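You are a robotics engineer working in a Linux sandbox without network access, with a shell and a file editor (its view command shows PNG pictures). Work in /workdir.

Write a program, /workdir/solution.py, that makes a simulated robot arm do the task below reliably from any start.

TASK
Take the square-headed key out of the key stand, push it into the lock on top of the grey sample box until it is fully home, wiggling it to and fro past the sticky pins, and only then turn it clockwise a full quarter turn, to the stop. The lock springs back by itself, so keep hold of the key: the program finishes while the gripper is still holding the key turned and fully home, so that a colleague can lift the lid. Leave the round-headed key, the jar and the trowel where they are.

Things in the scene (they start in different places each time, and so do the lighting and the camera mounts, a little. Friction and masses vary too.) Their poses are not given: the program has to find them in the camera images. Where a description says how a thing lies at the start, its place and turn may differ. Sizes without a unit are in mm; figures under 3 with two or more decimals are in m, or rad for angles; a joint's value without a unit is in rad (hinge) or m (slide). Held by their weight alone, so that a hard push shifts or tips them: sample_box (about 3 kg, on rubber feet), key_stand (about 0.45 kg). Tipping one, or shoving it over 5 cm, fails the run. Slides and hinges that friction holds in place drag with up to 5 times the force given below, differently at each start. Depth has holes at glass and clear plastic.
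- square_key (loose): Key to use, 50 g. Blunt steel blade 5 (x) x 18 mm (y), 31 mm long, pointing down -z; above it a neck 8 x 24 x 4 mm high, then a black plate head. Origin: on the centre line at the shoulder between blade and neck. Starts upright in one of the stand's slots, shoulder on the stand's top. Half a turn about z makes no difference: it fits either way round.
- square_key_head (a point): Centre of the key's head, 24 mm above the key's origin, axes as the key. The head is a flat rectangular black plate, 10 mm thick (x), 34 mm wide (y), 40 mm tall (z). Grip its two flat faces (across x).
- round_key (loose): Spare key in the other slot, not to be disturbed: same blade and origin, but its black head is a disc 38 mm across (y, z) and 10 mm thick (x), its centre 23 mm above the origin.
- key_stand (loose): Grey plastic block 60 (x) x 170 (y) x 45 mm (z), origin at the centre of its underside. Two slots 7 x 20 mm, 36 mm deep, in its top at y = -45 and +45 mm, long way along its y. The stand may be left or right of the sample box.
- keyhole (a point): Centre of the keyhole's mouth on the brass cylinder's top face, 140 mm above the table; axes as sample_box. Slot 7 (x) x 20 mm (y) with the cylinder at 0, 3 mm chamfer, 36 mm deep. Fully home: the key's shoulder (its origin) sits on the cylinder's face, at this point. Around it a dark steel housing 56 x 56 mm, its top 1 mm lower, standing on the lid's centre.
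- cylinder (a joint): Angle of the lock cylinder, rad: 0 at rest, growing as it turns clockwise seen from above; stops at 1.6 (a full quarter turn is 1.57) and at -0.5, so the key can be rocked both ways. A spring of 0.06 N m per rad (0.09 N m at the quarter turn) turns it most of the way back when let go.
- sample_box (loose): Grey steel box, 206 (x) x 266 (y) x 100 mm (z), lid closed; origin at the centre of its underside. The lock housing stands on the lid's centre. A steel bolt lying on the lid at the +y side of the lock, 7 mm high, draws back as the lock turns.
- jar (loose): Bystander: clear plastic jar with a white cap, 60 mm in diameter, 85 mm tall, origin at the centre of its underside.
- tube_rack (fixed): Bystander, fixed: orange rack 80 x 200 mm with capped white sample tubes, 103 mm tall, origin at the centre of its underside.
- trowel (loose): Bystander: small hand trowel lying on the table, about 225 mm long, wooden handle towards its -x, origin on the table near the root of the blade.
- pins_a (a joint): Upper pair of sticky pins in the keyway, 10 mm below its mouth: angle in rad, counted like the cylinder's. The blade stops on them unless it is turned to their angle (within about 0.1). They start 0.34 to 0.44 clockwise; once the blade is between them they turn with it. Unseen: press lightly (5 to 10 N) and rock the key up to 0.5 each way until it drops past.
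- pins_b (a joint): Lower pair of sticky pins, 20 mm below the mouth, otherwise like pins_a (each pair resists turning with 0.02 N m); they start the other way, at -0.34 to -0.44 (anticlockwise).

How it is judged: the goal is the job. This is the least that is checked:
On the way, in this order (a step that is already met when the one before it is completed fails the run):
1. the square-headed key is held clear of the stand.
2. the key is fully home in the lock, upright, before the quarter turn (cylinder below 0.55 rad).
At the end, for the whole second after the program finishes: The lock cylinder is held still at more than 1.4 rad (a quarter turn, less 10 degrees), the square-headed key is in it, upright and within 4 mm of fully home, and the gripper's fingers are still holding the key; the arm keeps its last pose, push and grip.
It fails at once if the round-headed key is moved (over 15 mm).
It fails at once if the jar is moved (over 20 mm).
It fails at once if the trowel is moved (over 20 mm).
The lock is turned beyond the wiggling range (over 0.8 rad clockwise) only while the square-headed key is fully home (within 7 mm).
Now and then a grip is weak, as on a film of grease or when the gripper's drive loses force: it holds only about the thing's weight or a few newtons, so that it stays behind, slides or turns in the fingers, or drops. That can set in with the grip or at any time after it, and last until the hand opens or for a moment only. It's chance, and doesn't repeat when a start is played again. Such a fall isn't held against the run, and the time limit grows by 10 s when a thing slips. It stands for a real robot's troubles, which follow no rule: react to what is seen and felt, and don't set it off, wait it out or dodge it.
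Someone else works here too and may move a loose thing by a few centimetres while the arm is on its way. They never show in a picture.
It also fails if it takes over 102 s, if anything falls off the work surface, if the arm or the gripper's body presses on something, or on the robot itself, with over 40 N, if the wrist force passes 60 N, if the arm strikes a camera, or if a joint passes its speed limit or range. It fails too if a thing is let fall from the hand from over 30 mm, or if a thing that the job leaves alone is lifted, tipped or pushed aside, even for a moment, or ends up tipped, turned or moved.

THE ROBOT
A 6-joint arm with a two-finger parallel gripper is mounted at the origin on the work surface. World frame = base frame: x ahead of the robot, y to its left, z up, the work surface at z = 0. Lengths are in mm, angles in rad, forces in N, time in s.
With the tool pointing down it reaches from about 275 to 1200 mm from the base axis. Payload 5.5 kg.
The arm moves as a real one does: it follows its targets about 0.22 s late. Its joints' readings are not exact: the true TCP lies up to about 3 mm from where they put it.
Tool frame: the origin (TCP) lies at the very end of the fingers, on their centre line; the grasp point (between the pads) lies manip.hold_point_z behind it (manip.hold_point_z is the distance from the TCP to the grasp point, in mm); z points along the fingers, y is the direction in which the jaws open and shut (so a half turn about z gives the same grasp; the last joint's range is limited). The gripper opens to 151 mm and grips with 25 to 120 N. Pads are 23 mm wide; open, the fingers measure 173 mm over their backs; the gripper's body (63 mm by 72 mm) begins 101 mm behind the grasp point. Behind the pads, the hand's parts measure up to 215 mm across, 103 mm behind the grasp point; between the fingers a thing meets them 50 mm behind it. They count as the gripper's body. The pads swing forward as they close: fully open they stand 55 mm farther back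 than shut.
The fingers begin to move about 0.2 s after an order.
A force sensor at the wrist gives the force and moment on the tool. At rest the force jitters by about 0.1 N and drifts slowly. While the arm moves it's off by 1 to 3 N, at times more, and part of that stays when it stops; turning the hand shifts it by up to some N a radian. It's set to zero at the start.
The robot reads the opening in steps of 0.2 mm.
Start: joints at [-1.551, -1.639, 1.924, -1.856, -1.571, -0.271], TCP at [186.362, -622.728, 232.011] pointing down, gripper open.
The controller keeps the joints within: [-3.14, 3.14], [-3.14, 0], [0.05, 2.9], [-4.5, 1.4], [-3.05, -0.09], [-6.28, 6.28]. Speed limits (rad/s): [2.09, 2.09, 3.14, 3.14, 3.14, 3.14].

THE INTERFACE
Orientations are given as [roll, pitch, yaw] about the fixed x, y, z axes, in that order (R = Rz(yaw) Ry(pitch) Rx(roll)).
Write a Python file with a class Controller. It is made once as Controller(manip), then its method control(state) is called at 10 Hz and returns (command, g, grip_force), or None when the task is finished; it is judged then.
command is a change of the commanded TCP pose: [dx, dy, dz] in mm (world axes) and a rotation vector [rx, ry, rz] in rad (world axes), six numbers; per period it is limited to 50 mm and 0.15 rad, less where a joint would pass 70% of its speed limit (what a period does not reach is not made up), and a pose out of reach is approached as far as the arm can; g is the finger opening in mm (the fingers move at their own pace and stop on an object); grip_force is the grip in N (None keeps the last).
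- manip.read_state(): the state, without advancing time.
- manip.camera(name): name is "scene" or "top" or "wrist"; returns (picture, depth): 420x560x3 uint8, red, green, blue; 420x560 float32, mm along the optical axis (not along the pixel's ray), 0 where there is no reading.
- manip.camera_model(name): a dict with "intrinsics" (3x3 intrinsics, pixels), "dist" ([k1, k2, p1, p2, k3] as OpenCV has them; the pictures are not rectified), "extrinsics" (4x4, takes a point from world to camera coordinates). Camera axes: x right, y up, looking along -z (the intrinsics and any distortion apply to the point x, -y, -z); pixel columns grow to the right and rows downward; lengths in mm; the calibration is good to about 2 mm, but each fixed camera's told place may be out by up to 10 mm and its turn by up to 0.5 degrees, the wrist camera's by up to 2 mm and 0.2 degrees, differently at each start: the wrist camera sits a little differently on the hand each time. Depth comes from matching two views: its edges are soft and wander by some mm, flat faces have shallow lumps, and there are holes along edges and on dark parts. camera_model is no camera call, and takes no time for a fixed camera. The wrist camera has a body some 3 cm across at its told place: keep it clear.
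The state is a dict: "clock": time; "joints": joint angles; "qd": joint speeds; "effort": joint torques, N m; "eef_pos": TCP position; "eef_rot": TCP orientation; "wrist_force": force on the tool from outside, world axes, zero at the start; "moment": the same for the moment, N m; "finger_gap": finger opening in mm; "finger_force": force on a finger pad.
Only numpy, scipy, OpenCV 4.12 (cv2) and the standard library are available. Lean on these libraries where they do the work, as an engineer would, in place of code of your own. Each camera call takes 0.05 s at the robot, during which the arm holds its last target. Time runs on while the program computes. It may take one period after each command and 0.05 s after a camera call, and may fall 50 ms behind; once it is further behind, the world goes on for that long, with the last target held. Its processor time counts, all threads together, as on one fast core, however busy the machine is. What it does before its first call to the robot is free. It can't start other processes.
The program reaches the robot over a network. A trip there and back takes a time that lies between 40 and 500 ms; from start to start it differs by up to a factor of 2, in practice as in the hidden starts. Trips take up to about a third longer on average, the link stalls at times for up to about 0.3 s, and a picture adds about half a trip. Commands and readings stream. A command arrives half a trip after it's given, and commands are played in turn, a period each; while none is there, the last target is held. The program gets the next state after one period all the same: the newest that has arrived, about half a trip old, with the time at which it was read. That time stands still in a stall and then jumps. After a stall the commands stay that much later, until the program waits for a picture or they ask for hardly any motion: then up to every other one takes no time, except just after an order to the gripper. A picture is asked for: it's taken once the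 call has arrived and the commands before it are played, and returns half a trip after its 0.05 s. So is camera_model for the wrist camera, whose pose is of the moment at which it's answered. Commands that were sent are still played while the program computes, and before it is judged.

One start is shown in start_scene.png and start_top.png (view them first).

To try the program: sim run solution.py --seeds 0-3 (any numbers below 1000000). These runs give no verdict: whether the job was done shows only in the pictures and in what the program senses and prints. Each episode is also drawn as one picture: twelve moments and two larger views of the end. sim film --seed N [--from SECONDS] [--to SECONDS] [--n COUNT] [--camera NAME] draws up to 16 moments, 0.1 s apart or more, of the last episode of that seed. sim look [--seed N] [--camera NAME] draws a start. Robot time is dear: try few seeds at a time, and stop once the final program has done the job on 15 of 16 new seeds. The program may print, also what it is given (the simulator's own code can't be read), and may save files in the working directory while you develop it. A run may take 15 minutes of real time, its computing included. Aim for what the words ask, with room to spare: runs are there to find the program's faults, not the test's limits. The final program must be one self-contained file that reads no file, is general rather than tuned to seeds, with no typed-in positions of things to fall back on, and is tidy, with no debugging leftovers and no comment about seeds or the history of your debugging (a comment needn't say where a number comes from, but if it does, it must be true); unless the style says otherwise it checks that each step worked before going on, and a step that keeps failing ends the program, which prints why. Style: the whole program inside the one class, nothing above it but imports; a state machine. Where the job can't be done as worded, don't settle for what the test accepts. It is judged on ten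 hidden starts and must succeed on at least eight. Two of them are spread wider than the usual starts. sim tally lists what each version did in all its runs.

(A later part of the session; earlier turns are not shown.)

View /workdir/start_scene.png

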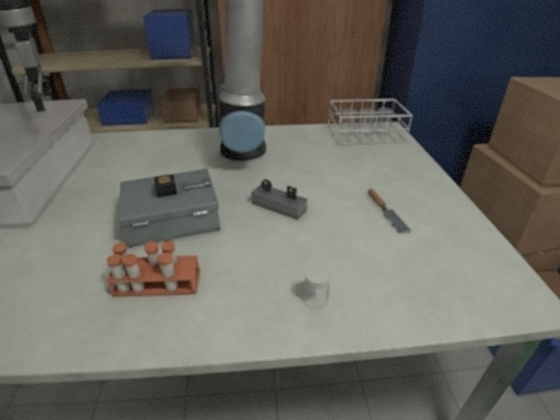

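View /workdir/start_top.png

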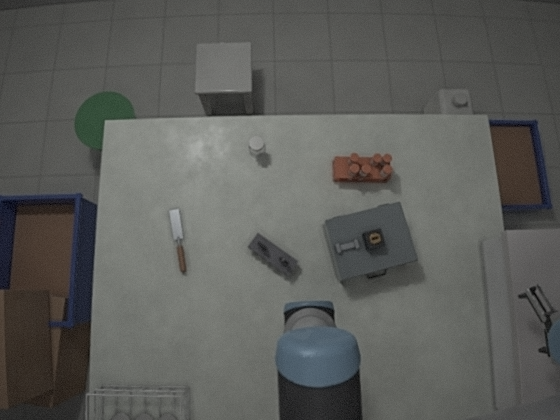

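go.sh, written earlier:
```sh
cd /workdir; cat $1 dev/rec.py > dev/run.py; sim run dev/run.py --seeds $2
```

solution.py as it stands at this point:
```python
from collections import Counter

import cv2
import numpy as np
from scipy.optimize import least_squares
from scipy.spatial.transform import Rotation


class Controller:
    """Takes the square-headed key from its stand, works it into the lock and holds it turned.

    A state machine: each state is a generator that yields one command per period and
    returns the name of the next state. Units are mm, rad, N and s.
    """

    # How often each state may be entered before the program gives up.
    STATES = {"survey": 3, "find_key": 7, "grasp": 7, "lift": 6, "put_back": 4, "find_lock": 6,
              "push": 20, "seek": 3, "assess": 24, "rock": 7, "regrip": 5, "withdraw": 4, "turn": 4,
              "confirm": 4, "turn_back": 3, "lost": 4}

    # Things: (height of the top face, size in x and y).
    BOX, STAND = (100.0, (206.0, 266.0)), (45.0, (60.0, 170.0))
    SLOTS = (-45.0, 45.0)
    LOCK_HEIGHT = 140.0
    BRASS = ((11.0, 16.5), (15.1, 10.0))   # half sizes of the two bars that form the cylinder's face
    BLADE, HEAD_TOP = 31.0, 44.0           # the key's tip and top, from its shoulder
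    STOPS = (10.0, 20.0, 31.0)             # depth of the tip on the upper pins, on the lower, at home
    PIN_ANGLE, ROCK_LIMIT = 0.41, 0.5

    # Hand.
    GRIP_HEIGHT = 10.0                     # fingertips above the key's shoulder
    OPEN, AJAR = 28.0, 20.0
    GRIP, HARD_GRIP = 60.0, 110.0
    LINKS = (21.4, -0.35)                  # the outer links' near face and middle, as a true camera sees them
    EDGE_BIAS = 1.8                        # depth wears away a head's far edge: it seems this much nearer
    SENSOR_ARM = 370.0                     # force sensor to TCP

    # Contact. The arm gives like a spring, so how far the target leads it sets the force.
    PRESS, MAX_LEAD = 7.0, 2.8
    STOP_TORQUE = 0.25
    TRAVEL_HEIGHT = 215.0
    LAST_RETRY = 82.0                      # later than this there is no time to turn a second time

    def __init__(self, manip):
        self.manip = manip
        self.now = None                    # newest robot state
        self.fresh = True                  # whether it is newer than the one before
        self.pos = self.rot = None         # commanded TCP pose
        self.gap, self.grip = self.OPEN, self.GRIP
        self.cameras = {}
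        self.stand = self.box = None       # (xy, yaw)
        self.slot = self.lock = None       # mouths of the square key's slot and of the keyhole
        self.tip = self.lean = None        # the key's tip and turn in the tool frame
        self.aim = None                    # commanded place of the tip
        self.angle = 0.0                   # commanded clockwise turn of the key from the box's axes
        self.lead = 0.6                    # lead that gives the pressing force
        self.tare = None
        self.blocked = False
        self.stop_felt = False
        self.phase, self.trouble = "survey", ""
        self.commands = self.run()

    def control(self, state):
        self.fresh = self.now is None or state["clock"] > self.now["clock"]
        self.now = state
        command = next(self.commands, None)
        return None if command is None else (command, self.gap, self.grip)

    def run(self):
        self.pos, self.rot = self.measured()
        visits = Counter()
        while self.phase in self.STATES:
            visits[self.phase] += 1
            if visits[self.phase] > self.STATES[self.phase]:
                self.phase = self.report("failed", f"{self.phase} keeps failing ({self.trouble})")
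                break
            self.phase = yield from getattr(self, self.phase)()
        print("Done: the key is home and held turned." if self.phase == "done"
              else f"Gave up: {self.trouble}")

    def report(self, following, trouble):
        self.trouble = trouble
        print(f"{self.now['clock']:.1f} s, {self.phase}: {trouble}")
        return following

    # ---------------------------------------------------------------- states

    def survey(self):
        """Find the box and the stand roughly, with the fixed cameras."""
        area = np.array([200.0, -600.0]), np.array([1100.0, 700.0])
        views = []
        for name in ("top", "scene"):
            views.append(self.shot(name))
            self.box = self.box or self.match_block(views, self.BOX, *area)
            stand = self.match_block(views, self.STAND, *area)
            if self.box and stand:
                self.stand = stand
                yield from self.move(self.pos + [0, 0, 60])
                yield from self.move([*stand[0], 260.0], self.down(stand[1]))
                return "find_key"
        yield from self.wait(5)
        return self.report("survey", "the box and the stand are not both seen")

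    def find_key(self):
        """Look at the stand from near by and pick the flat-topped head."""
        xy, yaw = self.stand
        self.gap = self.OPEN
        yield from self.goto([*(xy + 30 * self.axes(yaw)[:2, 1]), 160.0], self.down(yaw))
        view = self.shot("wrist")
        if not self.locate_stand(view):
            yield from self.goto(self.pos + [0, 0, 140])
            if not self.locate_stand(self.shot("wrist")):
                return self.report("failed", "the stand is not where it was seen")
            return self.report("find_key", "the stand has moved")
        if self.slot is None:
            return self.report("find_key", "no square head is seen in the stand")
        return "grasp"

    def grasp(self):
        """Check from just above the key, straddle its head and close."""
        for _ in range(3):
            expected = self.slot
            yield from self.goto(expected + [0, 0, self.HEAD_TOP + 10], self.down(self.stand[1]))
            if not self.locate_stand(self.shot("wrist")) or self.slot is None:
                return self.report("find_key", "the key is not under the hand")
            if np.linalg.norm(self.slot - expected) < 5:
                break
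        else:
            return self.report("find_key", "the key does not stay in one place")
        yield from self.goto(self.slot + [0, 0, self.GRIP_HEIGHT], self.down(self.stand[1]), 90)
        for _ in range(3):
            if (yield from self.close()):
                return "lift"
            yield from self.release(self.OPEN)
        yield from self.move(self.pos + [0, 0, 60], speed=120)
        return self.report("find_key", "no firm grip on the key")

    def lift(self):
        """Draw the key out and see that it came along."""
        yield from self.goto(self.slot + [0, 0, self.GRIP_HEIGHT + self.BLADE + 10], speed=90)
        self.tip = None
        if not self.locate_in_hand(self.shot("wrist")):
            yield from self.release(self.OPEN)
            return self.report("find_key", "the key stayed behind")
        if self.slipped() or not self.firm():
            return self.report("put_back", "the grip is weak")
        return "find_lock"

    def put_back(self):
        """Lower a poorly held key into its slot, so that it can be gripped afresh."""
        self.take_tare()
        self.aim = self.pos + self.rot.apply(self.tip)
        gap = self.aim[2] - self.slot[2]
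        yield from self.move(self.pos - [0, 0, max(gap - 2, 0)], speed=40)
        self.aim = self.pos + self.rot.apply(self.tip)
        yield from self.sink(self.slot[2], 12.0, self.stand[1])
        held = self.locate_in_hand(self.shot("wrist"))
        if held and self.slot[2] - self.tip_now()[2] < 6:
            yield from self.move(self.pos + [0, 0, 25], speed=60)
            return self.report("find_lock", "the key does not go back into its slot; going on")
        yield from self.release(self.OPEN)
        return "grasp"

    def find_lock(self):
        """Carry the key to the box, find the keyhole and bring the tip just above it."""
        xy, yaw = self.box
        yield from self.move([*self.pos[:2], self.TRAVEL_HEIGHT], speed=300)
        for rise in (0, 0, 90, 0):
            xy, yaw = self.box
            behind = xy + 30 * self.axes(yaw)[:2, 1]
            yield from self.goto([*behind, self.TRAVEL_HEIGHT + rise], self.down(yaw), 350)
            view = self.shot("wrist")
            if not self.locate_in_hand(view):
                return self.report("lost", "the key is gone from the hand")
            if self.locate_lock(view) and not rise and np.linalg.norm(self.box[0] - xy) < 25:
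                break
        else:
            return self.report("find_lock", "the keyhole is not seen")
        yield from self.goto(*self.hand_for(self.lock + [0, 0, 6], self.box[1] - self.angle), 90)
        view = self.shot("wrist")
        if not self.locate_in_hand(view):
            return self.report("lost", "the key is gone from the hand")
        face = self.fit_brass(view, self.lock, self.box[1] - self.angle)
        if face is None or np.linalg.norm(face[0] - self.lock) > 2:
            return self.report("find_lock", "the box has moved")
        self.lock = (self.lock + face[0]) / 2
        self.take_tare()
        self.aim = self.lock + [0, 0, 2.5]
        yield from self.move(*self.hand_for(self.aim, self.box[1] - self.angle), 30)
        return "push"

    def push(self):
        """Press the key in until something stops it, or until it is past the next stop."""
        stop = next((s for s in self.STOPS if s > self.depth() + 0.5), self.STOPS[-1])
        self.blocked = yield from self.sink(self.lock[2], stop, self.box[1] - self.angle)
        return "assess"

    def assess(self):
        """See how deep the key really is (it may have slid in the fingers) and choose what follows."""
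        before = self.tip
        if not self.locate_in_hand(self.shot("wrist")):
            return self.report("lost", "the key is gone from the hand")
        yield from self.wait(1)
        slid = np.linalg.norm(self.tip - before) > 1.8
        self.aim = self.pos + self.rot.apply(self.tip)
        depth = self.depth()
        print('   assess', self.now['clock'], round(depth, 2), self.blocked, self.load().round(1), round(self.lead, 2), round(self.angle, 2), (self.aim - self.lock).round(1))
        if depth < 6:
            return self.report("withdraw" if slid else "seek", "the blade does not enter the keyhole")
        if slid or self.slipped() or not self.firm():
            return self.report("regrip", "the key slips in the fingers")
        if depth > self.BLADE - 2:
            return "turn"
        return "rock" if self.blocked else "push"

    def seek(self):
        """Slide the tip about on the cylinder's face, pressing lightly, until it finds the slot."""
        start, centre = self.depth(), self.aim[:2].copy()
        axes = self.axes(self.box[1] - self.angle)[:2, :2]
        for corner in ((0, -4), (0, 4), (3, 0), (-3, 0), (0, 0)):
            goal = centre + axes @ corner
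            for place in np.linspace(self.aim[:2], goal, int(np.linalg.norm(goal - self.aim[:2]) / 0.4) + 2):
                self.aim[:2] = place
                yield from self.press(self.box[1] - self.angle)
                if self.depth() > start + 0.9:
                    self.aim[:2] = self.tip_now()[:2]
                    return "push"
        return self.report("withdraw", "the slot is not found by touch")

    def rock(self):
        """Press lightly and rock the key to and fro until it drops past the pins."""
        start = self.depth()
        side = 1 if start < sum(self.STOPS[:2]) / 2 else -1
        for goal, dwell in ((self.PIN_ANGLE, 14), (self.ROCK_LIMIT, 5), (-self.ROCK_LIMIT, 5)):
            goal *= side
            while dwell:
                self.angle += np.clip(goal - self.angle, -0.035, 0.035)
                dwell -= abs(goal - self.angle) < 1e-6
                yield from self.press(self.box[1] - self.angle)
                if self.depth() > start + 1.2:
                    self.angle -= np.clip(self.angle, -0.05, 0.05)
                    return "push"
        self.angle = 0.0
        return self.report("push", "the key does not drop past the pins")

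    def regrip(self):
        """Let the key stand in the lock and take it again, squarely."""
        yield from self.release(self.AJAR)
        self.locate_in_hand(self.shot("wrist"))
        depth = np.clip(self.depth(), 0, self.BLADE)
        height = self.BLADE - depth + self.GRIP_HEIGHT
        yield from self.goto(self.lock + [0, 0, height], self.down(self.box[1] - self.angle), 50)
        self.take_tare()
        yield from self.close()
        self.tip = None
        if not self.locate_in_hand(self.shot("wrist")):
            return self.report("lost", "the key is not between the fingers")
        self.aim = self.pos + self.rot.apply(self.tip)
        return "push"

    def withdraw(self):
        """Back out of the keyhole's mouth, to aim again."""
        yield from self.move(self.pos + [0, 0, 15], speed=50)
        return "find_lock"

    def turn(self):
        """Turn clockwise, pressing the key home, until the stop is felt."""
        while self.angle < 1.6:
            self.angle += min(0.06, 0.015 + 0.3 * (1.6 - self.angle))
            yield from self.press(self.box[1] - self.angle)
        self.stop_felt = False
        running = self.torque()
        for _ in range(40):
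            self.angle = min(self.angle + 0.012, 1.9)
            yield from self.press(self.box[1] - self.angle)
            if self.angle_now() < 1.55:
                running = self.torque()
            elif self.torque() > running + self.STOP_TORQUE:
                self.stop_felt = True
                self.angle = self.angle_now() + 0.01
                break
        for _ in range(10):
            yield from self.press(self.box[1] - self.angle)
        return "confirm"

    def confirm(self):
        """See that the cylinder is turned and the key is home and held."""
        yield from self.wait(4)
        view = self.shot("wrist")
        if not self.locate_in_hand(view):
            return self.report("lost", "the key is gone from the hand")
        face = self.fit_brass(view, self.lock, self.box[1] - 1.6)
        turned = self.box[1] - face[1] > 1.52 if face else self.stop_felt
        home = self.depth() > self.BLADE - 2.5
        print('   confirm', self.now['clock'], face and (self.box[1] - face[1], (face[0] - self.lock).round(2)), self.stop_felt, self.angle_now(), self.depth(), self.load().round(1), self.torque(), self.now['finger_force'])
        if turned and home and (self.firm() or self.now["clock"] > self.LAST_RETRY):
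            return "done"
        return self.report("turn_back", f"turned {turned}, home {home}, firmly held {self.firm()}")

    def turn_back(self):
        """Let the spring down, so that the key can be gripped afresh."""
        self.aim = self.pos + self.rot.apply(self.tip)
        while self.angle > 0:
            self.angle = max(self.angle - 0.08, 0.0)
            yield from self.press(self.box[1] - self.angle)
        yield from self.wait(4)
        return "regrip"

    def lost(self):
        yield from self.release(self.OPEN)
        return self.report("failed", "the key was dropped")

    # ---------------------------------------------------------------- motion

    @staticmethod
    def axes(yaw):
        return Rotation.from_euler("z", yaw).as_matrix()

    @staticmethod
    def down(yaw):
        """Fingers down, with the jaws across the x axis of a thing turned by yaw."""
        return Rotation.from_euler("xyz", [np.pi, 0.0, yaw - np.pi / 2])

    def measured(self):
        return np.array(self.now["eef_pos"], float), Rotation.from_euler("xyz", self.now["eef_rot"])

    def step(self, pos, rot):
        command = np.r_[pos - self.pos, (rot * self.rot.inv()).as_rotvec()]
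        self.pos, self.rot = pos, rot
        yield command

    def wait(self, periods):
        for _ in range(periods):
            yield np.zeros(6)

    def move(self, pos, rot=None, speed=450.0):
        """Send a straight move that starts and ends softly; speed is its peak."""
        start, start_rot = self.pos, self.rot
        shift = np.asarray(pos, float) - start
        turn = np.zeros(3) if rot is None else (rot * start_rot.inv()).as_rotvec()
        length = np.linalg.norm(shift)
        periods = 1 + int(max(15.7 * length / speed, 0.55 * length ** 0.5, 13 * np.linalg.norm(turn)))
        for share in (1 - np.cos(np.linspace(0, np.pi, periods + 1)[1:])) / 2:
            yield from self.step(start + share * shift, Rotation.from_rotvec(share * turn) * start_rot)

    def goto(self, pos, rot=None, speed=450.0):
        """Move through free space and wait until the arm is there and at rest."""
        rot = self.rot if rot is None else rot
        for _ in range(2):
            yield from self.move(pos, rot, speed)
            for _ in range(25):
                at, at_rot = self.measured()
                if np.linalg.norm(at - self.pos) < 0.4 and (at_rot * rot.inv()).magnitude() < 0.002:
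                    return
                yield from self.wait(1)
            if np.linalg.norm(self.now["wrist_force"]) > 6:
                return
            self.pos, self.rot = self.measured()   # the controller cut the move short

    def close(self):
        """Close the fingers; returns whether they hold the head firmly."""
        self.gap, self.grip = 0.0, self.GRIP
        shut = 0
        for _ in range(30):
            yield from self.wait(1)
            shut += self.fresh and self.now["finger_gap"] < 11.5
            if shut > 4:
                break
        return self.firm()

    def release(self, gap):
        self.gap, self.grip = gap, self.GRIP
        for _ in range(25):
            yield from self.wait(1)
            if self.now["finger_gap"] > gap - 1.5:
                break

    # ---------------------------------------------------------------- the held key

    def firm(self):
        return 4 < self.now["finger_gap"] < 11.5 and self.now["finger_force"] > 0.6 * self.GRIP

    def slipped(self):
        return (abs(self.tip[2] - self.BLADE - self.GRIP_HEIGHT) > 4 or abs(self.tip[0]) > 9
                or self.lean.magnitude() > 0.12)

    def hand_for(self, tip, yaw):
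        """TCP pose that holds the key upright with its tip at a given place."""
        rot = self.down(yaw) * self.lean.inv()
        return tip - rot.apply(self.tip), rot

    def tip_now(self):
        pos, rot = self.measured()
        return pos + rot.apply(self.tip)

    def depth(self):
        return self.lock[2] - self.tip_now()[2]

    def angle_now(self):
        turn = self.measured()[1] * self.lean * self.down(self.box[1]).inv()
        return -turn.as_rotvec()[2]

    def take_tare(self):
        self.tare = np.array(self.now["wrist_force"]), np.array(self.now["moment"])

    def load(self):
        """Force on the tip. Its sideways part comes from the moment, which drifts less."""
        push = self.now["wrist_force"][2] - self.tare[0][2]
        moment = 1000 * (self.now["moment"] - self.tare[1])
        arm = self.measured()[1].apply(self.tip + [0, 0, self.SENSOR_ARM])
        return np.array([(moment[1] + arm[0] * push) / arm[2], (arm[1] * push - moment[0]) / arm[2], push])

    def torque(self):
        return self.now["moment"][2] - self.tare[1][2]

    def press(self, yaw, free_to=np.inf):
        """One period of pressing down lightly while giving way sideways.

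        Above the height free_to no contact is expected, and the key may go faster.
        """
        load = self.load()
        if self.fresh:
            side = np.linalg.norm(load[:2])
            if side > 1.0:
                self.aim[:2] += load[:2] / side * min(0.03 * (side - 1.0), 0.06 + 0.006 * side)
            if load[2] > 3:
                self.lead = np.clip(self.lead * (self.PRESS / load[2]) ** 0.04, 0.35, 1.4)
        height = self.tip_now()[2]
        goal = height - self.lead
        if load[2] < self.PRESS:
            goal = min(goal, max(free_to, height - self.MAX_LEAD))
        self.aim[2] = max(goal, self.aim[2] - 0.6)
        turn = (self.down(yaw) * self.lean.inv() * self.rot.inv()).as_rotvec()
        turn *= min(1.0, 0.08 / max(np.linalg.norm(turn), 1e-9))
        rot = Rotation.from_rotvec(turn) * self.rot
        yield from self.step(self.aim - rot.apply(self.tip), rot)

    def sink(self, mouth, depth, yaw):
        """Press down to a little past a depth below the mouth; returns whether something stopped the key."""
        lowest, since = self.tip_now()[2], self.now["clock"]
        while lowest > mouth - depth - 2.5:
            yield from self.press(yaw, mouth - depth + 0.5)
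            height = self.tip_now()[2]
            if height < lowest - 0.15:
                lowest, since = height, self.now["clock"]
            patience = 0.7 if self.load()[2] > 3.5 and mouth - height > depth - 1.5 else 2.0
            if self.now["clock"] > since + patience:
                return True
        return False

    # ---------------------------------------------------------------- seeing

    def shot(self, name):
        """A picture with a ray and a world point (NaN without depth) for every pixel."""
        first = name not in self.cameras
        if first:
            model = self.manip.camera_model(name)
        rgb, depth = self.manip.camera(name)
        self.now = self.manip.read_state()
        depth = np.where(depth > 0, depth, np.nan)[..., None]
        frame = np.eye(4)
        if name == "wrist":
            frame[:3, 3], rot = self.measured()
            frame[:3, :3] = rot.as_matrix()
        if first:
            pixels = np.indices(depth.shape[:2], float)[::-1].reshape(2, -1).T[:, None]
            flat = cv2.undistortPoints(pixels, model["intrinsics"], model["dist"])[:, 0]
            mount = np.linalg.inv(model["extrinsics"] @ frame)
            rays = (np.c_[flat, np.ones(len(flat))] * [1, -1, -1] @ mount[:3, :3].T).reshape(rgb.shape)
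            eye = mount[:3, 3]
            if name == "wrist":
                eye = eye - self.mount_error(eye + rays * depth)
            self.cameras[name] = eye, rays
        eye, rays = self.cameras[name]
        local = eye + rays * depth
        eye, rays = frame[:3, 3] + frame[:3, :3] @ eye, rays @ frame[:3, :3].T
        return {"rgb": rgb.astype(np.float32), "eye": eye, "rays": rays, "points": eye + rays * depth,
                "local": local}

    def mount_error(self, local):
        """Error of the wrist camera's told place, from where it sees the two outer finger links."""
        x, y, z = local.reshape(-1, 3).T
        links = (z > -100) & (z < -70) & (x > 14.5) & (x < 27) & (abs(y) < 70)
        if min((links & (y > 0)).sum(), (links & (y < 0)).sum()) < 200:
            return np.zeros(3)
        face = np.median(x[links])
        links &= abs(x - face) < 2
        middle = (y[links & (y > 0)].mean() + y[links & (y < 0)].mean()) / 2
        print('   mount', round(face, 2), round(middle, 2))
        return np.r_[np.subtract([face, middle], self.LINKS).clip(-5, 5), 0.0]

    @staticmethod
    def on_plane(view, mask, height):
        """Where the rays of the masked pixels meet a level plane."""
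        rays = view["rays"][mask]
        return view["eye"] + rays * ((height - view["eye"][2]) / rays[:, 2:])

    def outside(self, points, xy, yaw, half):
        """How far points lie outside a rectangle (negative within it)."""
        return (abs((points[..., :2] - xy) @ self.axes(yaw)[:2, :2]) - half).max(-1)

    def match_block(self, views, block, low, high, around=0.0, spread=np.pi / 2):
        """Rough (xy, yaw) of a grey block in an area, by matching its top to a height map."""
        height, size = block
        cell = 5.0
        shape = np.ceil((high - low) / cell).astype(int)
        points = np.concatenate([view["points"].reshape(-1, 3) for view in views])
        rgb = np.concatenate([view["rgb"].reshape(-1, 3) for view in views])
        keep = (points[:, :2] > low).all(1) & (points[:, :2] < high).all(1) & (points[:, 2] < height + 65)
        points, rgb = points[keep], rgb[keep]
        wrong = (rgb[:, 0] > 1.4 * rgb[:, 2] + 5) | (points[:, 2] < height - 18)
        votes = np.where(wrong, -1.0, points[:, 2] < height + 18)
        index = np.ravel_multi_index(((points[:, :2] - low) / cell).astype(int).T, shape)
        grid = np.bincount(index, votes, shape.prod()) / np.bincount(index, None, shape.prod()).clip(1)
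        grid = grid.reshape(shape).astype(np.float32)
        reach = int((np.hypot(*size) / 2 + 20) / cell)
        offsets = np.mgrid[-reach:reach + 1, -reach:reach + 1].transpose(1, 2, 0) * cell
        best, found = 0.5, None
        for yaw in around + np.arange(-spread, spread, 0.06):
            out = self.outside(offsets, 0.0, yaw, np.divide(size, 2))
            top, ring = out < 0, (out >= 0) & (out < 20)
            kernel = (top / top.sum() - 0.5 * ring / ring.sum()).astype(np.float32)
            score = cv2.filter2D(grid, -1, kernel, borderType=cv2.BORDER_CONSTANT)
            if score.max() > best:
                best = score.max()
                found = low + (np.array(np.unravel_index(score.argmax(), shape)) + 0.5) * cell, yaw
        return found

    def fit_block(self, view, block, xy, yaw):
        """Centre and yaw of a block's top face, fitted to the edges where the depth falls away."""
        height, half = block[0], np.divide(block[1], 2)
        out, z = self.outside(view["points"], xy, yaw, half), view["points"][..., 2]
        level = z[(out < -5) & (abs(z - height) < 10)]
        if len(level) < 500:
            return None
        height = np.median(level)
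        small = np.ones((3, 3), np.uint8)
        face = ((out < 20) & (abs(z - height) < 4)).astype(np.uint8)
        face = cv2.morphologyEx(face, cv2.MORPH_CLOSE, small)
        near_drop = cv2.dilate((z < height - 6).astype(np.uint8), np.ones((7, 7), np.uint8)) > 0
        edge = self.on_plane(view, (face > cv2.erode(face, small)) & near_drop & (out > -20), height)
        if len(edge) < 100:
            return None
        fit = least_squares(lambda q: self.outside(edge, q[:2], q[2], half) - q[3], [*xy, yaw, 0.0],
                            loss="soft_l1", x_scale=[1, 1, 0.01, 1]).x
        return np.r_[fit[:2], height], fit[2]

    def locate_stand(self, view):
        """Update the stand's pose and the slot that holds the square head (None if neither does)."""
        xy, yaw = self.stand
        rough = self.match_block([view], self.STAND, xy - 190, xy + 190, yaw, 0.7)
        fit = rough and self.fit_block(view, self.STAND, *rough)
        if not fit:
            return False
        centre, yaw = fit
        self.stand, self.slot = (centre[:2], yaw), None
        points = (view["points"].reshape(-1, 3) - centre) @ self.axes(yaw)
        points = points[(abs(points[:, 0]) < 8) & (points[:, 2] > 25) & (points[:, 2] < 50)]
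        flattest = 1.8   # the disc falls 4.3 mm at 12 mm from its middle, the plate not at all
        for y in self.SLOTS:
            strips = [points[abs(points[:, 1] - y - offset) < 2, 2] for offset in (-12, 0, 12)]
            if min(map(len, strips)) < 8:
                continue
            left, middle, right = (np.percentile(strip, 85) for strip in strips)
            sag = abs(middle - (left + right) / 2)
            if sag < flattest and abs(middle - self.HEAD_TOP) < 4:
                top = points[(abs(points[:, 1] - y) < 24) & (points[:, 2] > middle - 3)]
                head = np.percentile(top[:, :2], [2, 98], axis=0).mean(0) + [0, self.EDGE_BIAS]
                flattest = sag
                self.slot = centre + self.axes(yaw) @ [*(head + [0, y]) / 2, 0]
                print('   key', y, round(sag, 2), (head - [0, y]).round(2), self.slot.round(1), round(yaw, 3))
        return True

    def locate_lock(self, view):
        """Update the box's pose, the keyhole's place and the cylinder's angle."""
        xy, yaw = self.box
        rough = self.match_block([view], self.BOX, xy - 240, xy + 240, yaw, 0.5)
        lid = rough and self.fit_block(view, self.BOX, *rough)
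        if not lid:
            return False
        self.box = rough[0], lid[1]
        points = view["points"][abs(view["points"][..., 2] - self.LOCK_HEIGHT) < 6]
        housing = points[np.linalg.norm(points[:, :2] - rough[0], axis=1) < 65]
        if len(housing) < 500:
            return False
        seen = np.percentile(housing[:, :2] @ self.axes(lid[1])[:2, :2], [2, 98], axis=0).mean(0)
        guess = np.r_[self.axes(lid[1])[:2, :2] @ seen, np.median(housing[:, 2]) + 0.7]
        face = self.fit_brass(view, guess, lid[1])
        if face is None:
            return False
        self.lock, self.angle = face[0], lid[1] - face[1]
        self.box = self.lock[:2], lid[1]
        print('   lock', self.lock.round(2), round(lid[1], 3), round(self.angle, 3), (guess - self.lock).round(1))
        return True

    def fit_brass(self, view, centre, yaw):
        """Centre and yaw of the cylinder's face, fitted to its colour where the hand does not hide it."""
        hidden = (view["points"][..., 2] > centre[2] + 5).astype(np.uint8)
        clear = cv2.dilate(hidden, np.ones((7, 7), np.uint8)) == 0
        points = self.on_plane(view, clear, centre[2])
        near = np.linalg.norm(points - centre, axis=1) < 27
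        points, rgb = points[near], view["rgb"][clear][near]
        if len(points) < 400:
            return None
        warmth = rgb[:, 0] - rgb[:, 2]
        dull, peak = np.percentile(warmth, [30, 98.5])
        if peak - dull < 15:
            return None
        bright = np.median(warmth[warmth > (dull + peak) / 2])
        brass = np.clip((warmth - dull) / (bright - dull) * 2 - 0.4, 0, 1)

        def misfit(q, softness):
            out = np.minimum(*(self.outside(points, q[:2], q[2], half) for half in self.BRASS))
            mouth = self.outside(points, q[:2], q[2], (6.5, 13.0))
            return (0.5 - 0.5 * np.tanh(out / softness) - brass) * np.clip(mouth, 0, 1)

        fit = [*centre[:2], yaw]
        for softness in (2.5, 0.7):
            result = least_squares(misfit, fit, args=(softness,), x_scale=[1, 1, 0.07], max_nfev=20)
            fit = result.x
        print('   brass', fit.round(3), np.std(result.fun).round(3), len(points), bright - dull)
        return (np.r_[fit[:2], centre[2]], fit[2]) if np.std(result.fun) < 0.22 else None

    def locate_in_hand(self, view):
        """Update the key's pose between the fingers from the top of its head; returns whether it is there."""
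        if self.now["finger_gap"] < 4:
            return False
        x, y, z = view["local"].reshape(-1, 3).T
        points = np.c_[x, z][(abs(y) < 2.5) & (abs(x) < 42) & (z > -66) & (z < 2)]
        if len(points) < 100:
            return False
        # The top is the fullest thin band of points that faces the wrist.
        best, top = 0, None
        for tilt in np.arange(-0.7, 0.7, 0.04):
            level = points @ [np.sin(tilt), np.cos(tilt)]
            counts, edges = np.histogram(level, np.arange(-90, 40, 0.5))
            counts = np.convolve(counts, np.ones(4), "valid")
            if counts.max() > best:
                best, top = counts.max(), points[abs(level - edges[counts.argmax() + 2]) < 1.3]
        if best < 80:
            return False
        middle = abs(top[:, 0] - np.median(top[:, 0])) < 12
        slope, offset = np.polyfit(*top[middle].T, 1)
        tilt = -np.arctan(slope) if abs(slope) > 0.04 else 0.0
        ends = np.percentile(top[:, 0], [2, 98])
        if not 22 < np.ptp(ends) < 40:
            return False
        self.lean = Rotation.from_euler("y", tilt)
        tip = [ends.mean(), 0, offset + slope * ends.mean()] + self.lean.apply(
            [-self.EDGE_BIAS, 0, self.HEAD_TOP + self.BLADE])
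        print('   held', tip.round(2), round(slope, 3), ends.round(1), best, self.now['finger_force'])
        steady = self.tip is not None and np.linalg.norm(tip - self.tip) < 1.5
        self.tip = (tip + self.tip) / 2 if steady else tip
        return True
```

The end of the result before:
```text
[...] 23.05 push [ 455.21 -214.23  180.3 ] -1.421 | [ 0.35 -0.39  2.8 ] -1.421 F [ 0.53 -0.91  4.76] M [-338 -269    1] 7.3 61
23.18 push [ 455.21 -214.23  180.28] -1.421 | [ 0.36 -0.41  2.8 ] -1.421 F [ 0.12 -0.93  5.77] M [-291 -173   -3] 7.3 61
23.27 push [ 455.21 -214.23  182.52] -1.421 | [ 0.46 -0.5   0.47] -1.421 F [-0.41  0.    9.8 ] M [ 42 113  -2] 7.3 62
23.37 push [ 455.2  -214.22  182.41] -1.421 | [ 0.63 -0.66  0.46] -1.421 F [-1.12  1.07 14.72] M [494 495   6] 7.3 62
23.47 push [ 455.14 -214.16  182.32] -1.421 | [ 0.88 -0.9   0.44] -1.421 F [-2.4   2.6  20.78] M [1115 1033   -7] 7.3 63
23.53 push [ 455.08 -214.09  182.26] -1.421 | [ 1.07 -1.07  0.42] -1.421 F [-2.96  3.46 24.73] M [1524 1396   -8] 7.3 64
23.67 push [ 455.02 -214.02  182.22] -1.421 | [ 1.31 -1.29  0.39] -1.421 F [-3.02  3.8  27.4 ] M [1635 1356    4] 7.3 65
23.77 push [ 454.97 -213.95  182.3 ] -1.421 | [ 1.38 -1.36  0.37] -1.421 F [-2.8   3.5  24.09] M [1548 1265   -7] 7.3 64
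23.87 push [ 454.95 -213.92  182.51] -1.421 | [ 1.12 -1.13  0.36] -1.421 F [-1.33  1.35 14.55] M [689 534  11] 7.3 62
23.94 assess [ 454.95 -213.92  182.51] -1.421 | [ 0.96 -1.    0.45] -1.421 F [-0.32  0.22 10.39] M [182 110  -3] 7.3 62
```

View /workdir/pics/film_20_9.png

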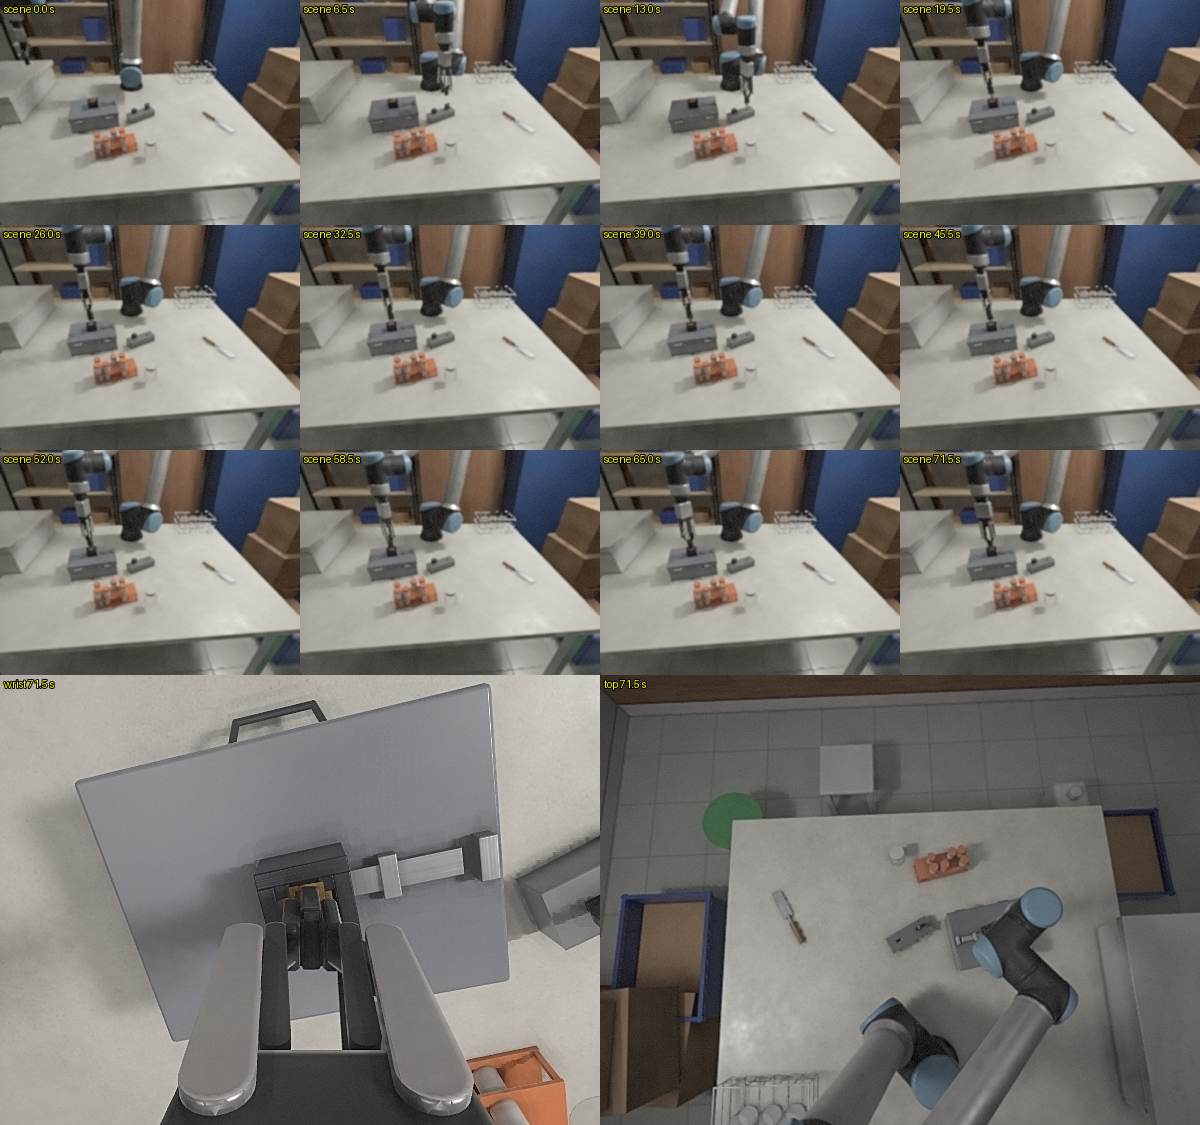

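```bash
cd /workdir; python3 - <<'E'
s=open('solution.py').read()
def rep(a,b):
    global s
    assert s.count(a)==1,a
    s=s.replace(a,b)
def between(a,b,new):
    global s
    i=s.index(a);j=s.index(b,i);s=s[:i]+new+s[j:]
rep("60.0, 110.0","60.0, 100.0")
rep("TRAVEL_HEIGHT = 215.0","TRAVEL_HEIGHT = 225.0")
rep("LAST_RETRY = 82.0","LAST_RETRY = 85.0")
rep('"turn_back": 3, "lost": 4}','"turn_back": 3, "lost": 3}')
rep('''        self.now = state
        command =''','''        self.now = state
        if self.phase in ("lift", "put_back", "find_lock") and self.gap == 0 and not self.firm():
            self.grip = self.HARD_GRIP     # a weak grip in the air: squeezing harder is all there is
        command =''')
rep('''        print("Done: the key is home and held turned." if self.phase == "done"
              else f"Gave up: {self.trouble}")
''','''        if self.phase == "failed":
            print(f"Gave up: {self.trouble}")
''')
rep('''            views.append(self.shot(name))
''','''            views.append(self.shot(name))
            heights = views[-1]["points"][..., 2]
            heights -= np.median(heights[abs(heights) < 25])   # the table is at zero
''')
between('''    def grasp(self):''','''    def find_lock(self):''','''    def grasp(self):
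        """Check from just above the key, straddle its head and close."""
        for _ in range(3):
            expected = self.slot
            yield from self.goto(expected + [0, 0, self.HEAD_TOP + 6], self.down(self.stand[1]), 250)
            if not self.locate_stand(self.shot("wrist")) or self.slot is None:
                return self.report("find_key", "the key is not under the hand")
            if np.linalg.norm(self.slot - expected) < 4:
                break
        else:
            return self.report("find_key", "the key does not stay in one place")
        yield from self.move([*self.slot[:2], self.pos[2] - 3], self.down(self.stand[1]))
        trouble = "the fingers land on something"
        if (yield from self.creep(self.slot[2] + self.HEAD_TOP - 5)):
            yield from self.goto(self.slot + [0, 0, self.GRIP_HEIGHT], speed=90)
            trouble = "the key is not between the fingers"
            if self.locate_in_hand(self.shot("wrist")) and not self.askew():
                trouble = "no firm grip on the key"
                for _ in range(3):
                    if (yield from self.close()):
                        return "lift"
                    yield from self.release(self.OPEN)
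        yield from self.move([*self.pos[:2], self.slot[2] + self.HEAD_TOP + 20], speed=120)
        return self.report("find_key", trouble)

    def lift(self):
        """Draw the key out and see that it came along."""
        yield from self.goto(self.slot + [0, 0, self.GRIP_HEIGHT + self.BLADE + 10], speed=90)
        if not self.look_at_key():
            yield from self.release(self.OPEN)
            return self.report("find_key", "the key stayed behind")
        if self.askew() or not self.firm():
            return self.report("put_back", "the grip is weak")
        return "find_lock"

    def put_back(self):
        """Lower a poorly held key into its slot, so that it can be gripped afresh."""
        self.take_tare()
        self.aim = self.pos + self.rot.apply(self.tip)
        yield from self.sink(self.stand[1], self.slot[2] - 18, self.slot[2] - 14)
        if self.look_at_key() and self.tip_now()[2] > self.slot[2] - 6:
            yield from self.move(self.pos + [0, 0, 25], speed=60)
            return self.report("find_lock", "the key does not go back into its slot; going on")
        yield from self.release(self.OPEN)
        return "grasp"

''')
between('''    def find_lock(self):''','''    def seek(self):''','''    def find_lock(self):
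        """Carry the key to the box, find the keyhole and bring the tip just above it."""
        yield from self.move([*self.pos[:2], self.TRAVEL_HEIGHT], speed=300)
        for rise in (0, 0, 90, 0):
            xy, yaw = self.box
            behind = xy + 30 * self.axes(yaw)[:2, 1]
            yield from self.goto([*behind, self.TRAVEL_HEIGHT + rise], self.down(yaw), 350)
            view = self.look_at_key()
            if not view:
                return "lost"
            if self.locate_lock(view) and not rise and np.linalg.norm(self.box[0] - xy) < 35:
                break
        else:
            return self.report("find_lock", "the keyhole is not seen")
        yield from self.goto(*self.hand_for(self.lock + [0, 0, 6]), 90)
        view = self.look_at_key()
        if not view:
            return "lost"
        face = self.fit_brass(view, self.lock, self.key_yaw())
        if face is None or np.linalg.norm(face[0] - self.lock) > 2:
            return self.report("find_lock", "the box has moved")
        self.lock = (self.lock + face[0]) / 2
        self.take_tare()
        self.aim = self.lock + [0, 0, 2.5]
        yield from self.move(*self.hand_for(self.aim), 30)
        return "push"

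    def push(self):
        """Press the key in until something stops it, or until it is past the next stop."""
        stop = self.lock[2] - next((s for s in self.STOPS if s > self.depth() + 0.5), self.STOPS[-1])
        self.blocked = yield from self.sink(self.key_yaw(), stop + 0.2, stop - 2.5)
        return "assess"

    def assess(self):
        """See how deep the key really is (it may have slid in the fingers) and choose what follows."""
        yield from self.wait(1)
        before = self.tip
        view = self.look_at_key()
        if not view:
            return "lost"
        slid = np.linalg.norm(self.tip - before) > 2
        self.aim = self.pos + self.rot.apply(self.tip)
        depth = self.depth()
        print('   assess', self.now['clock'], round(depth, 2), self.blocked, self.load().round(1), round(self.lead, 2), round(self.angle, 2), (self.aim - self.lock).round(1))
        if depth < 6:
            face = self.fit_brass(view, self.lock, self.key_yaw())
            if face is None or np.linalg.norm(face[0] - self.lock) > 3:
                return self.report("withdraw", "the box has moved")
            return self.report("withdraw" if slid else "seek", "the blade does not enter the keyhole")
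        if slid or self.askew() or not self.firm():
            return self.report("regrip", "the key slips in the fingers")
        if depth > self.BLADE - 2:
            return "turn"
        return "rock" if self.blocked else "push"

''')
s=s.replace("self.box[1] - self.angle","self.key_yaw()")
rep('''                yield from self.press(self.key_yaw())
                if self.depth() > start + 1.2:
''','''                yield from self.press(self.key_yaw())
                if not self.firm():
                    return "assess"
                if self.depth() > start + 1.2:
''')
between('''    def regrip(self):''','''    def withdraw(self):''','''    def regrip(self):
        """Let the key stand in the lock and take it again, squarely."""
        yield from self.release(self.AJAR)
        self.locate_in_hand(self.shot("wrist"))
        height = self.BLADE - np.clip(self.depth(), self.STOPS[0], self.BLADE) + self.GRIP_HEIGHT
        yield from self.goto(self.lock + [0, 0, height], self.down(self.key_yaw()), 50)
        self.take_tare()
        yield from self.close()
        self.tip, self.lean = np.array([0, 0, self.BLADE + self.GRIP_HEIGHT]), Rotation.identity()
        if not self.look_at_key():
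            return "lost"
        self.aim = self.pos + self.rot.apply(self.tip)
        return "push"

''')
rep('''            yield from self.press(self.key_yaw())
        self.stop_felt = False
''','''            yield from self.press(self.key_yaw())
            if not self.firm() and self.now["clock"] < self.LAST_RETRY:
                return self.report("turn_back", "the grip is weak")
        self.stop_felt = False
''')
between('''    def confirm(self):''','''    def turn_back(self):''','''    def confirm(self):
        """See that the cylinder is turned and the key is home and held."""
        yield from self.wait(4)
        view = self.look_at_key()
        if not view:
            return "lost"
        face = self.fit_brass(view, self.lock, self.box[1] - self.QUARTER_STOP)
        seen = self.box[1] - face[1] if face else np.nan
        turned = seen > 1.52 if face else self.stop_felt
        home = self.depth() > self.BLADE - 2.5
        good = turned and home and (self.firm() or self.now["clock"] > self.LAST_RETRY)
        return self.report("done" if good else "turn_back",
                           f"{'done' if good else 'not done'}: cylinder seen at {seen:.2f} rad, "
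                           f"stop {'felt' if self.stop_felt else 'not felt'}, blade {self.depth():.1f} mm deep, "
                           f"grip {self.now['finger_force']:.0f} N")

''')
rep("PIN_ANGLE, ROCK_LIMIT = 0.41, 0.5","PIN_ANGLE, ROCK_LIMIT, QUARTER_STOP = 0.41, 0.5, 1.6")
rep('''        while self.angle < 1.6:
            self.angle += min(0.06, 0.015 + 0.3 * (1.6 - self.angle))''','''        while self.angle < self.QUARTER_STOP:
            self.angle += min(0.06, 0.015 + 0.3 * (self.QUARTER_STOP - self.angle))''')
rep('''        for _ in range(40):
''','''        for _ in range(40):                # the key has play in the slot and goes further than the cylinder
''')
between('''    def lost(self):''','''    # ---------------------------------------------------------------- motion''','''    def lost(self):
        """The hand is empty. The key can be taken again if it stands in the lock or in the stand."""
        self.report("lost", "the key is gone from the hand")
        yield from self.release(self.OPEN)
        yield from self.move([*self.pos[:2], self.TRAVEL_HEIGHT], speed=200)
        if self.lock is not None:
            yield from self.goto([*self.lock[:2], self.TRAVEL_HEIGHT], self.down(self.box[1]))
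            points = self.shot("wrist")["points"] - self.lock
            top = points[(np.linalg.norm(points[..., :2], axis=-1) < 6) & (points[..., 2] > self.HEAD_TOP - 4), 2]
            if len(top) > 60 and np.median(top) < self.HEAD_TOP + self.BLADE - 6:
                self.angle = 0.0
                yield from self.goto(self.lock + [0, 0, np.median(top) - self.HEAD_TOP + self.GRIP_HEIGHT], speed=60)
                return "regrip"
        yield from self.goto([*self.stand[0], self.TRAVEL_HEIGHT], self.down(self.stand[1]))
        if self.locate_stand(self.shot("wrist")) and self.slot is not None:
            return "find_key"
        return self.report("failed", "the key fell, and stands neither in the lock nor in the stand")

''')
rep('''    def close(self):''','''    def creep(self, height):
        """Go down to a height slowly enough to stop on contact; returns whether the way was free."""
        resting = self.now["wrist_force"][2]
        for _ in range(80):
            at = self.now["eef_pos"][2]
            if self.now["wrist_force"][2] > resting + 5:
                break
            if at < height:
                return True
            z = np.clip(at - self.MAX_LEAD, self.pos[2] - 0.8, self.pos[2])
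            yield from self.step(np.r_[self.pos[:2], z], self.rot)
        return False

    def close(self):''')
between('''    def slipped(self):''','''    def tip_now(self):''','''    def askew(self):
        return (abs(self.tip[2] - self.BLADE - self.GRIP_HEIGHT) > 4 or abs(self.tip[0]) > 8
                or self.lean.magnitude() > 0.12)

    def key_yaw(self):
        return self.box[1] - self.angle

    def hand_for(self, tip):
        """TCP pose that holds the key upright at its commanded turn, with its tip at a given place."""
        rot = self.down(self.key_yaw()) * self.lean.inv()
        return tip - rot.apply(self.tip), rot

''')
rep("self.lead * (self.PRESS / load[2]) ** 0.04","self.lead * max(self.PRESS / load[2], 0.7) ** 0.04")
rep("        if load[2] < self.PRESS:\n","        if load[2] <= 3:\n")
between('''    def sink(self''','''    # ---------------------------------------------------------------- seeing''','''    def sink(self, yaw, free_to, floor):
        """Press the tip down to the height floor; returns whether something stopped it first."""
        lowest, since = self.tip_now()[2], self.now["clock"]
        while lowest > floor:
            yield from self.press(yaw, free_to)
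            height = self.tip_now()[2]
            if height < lowest - 0.15:
                lowest, since = height, self.now["clock"]
            patience = 0.7 if self.load()[2] > 3.5 and height < free_to + 1.2 else 1.8
            if self.now["clock"] > since + patience:
                return True
        return False

''')
rep('''    def mount_error(self''','''    def look_at_key(self):
        """Measure the held key; returns the picture, or None if the fingers are empty."""
        for _ in range(3):
            view = self.shot("wrist")
            if self.now["finger_gap"] < 4:
                return None
            if self.locate_in_hand(view):
                break
        return view

    def mount_error(self''')
rep('''        if self.now["finger_gap"] < 4:
            return False
        x, y, z''','''        x, y, z''')
open('solution.py','w').write(s)
E
cat > dev/inj.py <<'E'

_B0 = Controller
class Controller(_B0):
    """Test harness: spoils the grasp the way a slip would."""
    n=0; c=0
    def spoil(self, shift, tilt):
        yield from self.release(15)
        yield from self.goto(self.pos+self.rot.apply(shift), self.rot*Rotation.from_euler('y',tilt), 30)
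        yield from self.close()
    def assess(self):
        self.n+=1
        if self.n==1: yield from self.spoil([4,0,12],0.15)
        return (yield from _B0.assess(self))
    def confirm(self):
        self.c+=1
        r=yield from _B0.confirm(self)
        return 'turn_back' if self.c==1 else r
E
cat > dev/inj2.py <<'E'

_B0 = Controller
class Controller(_B0):
    """Test harness: carries a crooked, low-slid key; aims 3.5 mm off; later loses the key in the lock."""
    n=0; p=0
    def lift(self):
        yield from self.release(20)
        yield from self.goto(self.pos+self.rot.apply([-3,0,-14]), self.rot*Rotation.from_euler('y',-.25), 30)
        yield from self.close()
        yield from _B0.lift(self)
        return 'find_lock'
    def push(self):
        self.p+=1
        if self.p==1: self.aim[:2]+=self.axes(self.box[1])[:2,1]*3.2
        return (yield from _B0.push(self))
    def rock(self):
        self.n+=1
        if self.n==2: return 'lost'
        return (yield from _B0.rock(self))
E
cat solution.py dev/inj.py > dev/t.py; sh dev/go.sh dev/t.py 12; cat solution.py dev/inj2.py > dev/t.py; sh dev/go.sh dev/t.py 13
```

```text
seed 12: ran (79.27 s, 0.88 s of it while the program computed)
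  peaks (forces smoothed over 0.04 s; joint_speed as a share of its limit): {'wrist_N': 9.72, 'joint_speed': 0.44}
  printed:
    /workdir/dev/r_26460_b33f.pkl
       mount 20.13 -0.82
       key -45.0 0.46 [0.06 2.54] [554.9  47.5  46.4] -0.115
       key -45.0 0.16 [0.3  2.03] [555.6  45.6  46.6] -0.12
       held [-1.01  0.   41.47] -0.011 [-13.6  15.2] 474.0 0.0
       held [-0.61  0.   41.84] -0.015 [-13.4  15.8] 455.0 59.79493796825409
       held [-0.91  0.   41.97] -0.013 [-13.6  15.4] 445.0 59.80416297912598
       brass [ 4.64969e+02 -2.96024e+02 -2.07000e-01] 0.088 3991 66.0
       lock [ 464.97 -296.02  141.32] -0.203 0.004 [ 0.1 -0.5  0. ]
       held [-0.65  0.   42.03] -0.006 [-13.4  15.7] 438.0 59.80529487133026
       brass [ 4.64787e+02 -2.96709e+02 -2.02000e-01] 0.096 2215 63.0
       held [-9.15  0.   28.52] 0.15 [-10.7  18.2] 577.0 60.46485900878906
       assess 33.1833 10.0 True [-0.   1.7  3.6] 0.64 0.0 [ -0.2   0.2 -10.3]
    33.2 s, assess: the key slips in the fingers
       held [-8.9   0.   28.43] 0.179 [-6.7 18.9] 215.0 0.009913830527921164
       held [ 0.59  0.   40.95] -0.004 [-12.1  16.9] 452.0 60.72401762008667
       held [ 0.38  0.   40.82] -0.012 [-12.5  16.9] 470.0 61.43779635429382
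       assess 40.8917 10.09 True [-0.2  0.9  8. ] 0.66 0.0 [ -0.3   0.1 -10.8]
       held [ 0.48  0.   40.84] 0.006 [-12.2  16.8] 435.0 61.48685932159424
       assess 47.4833 19.83 True [-0.7  1.1  8.2] 0.67 0.36 [ -0.4   0.2 -20.5]
       held [ 0.47  0.   40.95] -0.007 [-12.2  16.8] 445.0 61.61172151565552
       assess 55.6167 30.86 True [-0.7  1.2  8.6] 0.69 -0.36 [ -0.4   0.4 -31.5]
       held [ 0.44  0.   40.87] -0.009 [-12.3  16.8] 428.0 61.50935085606761
       brass [ 464.55  -297.475   -1.835] 0.069 1931 72.0
    63.0 s, confirm: done: cylinder seen at 1.63 rad, stop felt, blade 30.8 mm deep, grip 62 N
       held [ 1.45  0.   40.1 ] -0.008 [-11.5  18. ] 470.0 0.0
       held [ 0.15  0.   41.04] 0.003 [-12.8  16.7] 459.0 59.957148477359965
       held [-0.21  0.   41.03] -0.017 [-13.1  16.3] 468.0 60.34300242470181
       assess 70.9 30.73 True [-1.4  1.6  8.3] 0.64 0.0 [ -0.3   0.3 -31.3]
       held [-0.28  0.   41.05] -0.007 [-13.1  16.2] 406.0 60.32420070267926
       brass [ 464.411 -297.064   -1.815] 0.066 1835 63.0
    77.7 s, confirm: done: cylinder seen at 1.61 rad, stop felt, blade 30.7 mm deep, grip 60 N
seed 12 drawn, picture: /workdir/pics/film_21_12.png
1 run
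seed 13: ran (82.91 s, 0.93 s of it while the program computed)
  peaks (forces smoothed over 0.04 s; joint_speed as a share of its limit): {'wrist_N': 10.55, 'joint_speed': 0.45}; upsets: ['sample_box was moved 32 mm at 24.5 s']
  printed:
    /workdir/dev/r_26521_1343.pkl
       mount 19.44 0.52
       key -45.0 0.05 [0.63 2.35] [584.7 122.8  46.3] -0.751
       key -45.0 0.34 [0.46 1.8 ] [584.6 120.8  46.3] -0.751
       held [-0.77  0.   41.41] -0.001 [-14.   16.1] 467.0 0.0
       held [13.88  0.   53.59] -0.218 [-14.9  14.2] 220.0 85.3867687593447
    22.2 s, lift: the grip is weak
       held [14.3   0.   53.57] -0.22 [-14.2  14.1] 232.0 85.46374823228689
       brass [ 4.85746e+02 -2.46900e+02 -1.60000e-01] 0.09 4299 71.0
       lock [ 485.75 -246.9   141.36] -0.156 0.004 [1.3 6.  0. ]
       held [13.78  0.   53.71] -0.21 [-13.9  14.1] 241.0 85.46291002538055
       brass [ 4.85922e+02 -2.47561e+02 -1.61000e-01] 0.085 3573 71.0
       lock [ 485.92 -247.56  141.44] -0.148 0.013 [ 0.2 -1.   0. ]
       held [14.5   0.   53.56] -0.221 [-14.3  14.4] 246.0 85.44179072108818
       brass [ 4.86121e+02 -2.48184e+02 -1.65000e-01] 0.087 2997 83.0
       held [13.62  0.   53.73] -0.206 [-13.6  14.1] 237.0 86.24499887984712
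       assess 37.6667 9.64 True [-1.3  0.2  8.8] 0.64 0.01 [  0.4   2.9 -10.2]
    37.7 s, assess: the key slips in the fingers
       held [14.82  0.   53.07] -0.175 [-10.9  18.3] 177.0 0.009246658180472878
       held [-0.68  0.   41.16] 0.01 [-13.7  16. ] 448.0 60.66462278366089
       held [-0.43  0.   41.18] 0.015 [-13.3  16. ] 473.0 61.41108512878418
       assess 46.2167 10.18 True [-0.7  0.3  7.8] 0.67 0.01 [ -0.3   0.6 -10.9]
       held [-0.5   0.   41.08] 0.015 [-13.7  16.3] 481.0 61.494598388671875
       assess 53.2417 19.85 True [-1.2  1.2  8.5] 0.7 0.36 [ -0.3   0.7 -20.5]
    53.2 s, lost: the key is gone from the hand
       held [-0.14  0.   41.01] 0.014 [-12.1  15.4] 376.0 0.0
       held [-0.22  0.   41.55] 0.004 [-13.3  16.5] 481.0 60.37558327757475
       held [-0.24  0.   41.56] 0.016 [-13.4  16.5] 481.0 60.99205750635903
       assess 65.5417 20.07 True [-0.1  0.4  7.5] 0.67 0.0 [ -0.2   0.5 -20.8]
       held [-0.34  0.   41.48] 0.006 [-13.6  16.5] 485.0 61.2904829742547
       assess 73.5333 30.94 True [-1.1  1.4  8.8] 0.72 -0.45 [  0.    0.7 -31.6]
       held [-0.42  0.   41.54] 0.004 [-13.6  16.3] 440.0 61.19300391862453
       brass [ 484.893 -246.431   -1.746] 0.075 1805 41.0
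    81.3 s, confirm: done: cylinder seen at 1.60 rad, stop felt, blade 31.0 mm deep, grip 61 N
seed 13 drawn, picture: /workdir/pics/film_22_13.png
1 run
```

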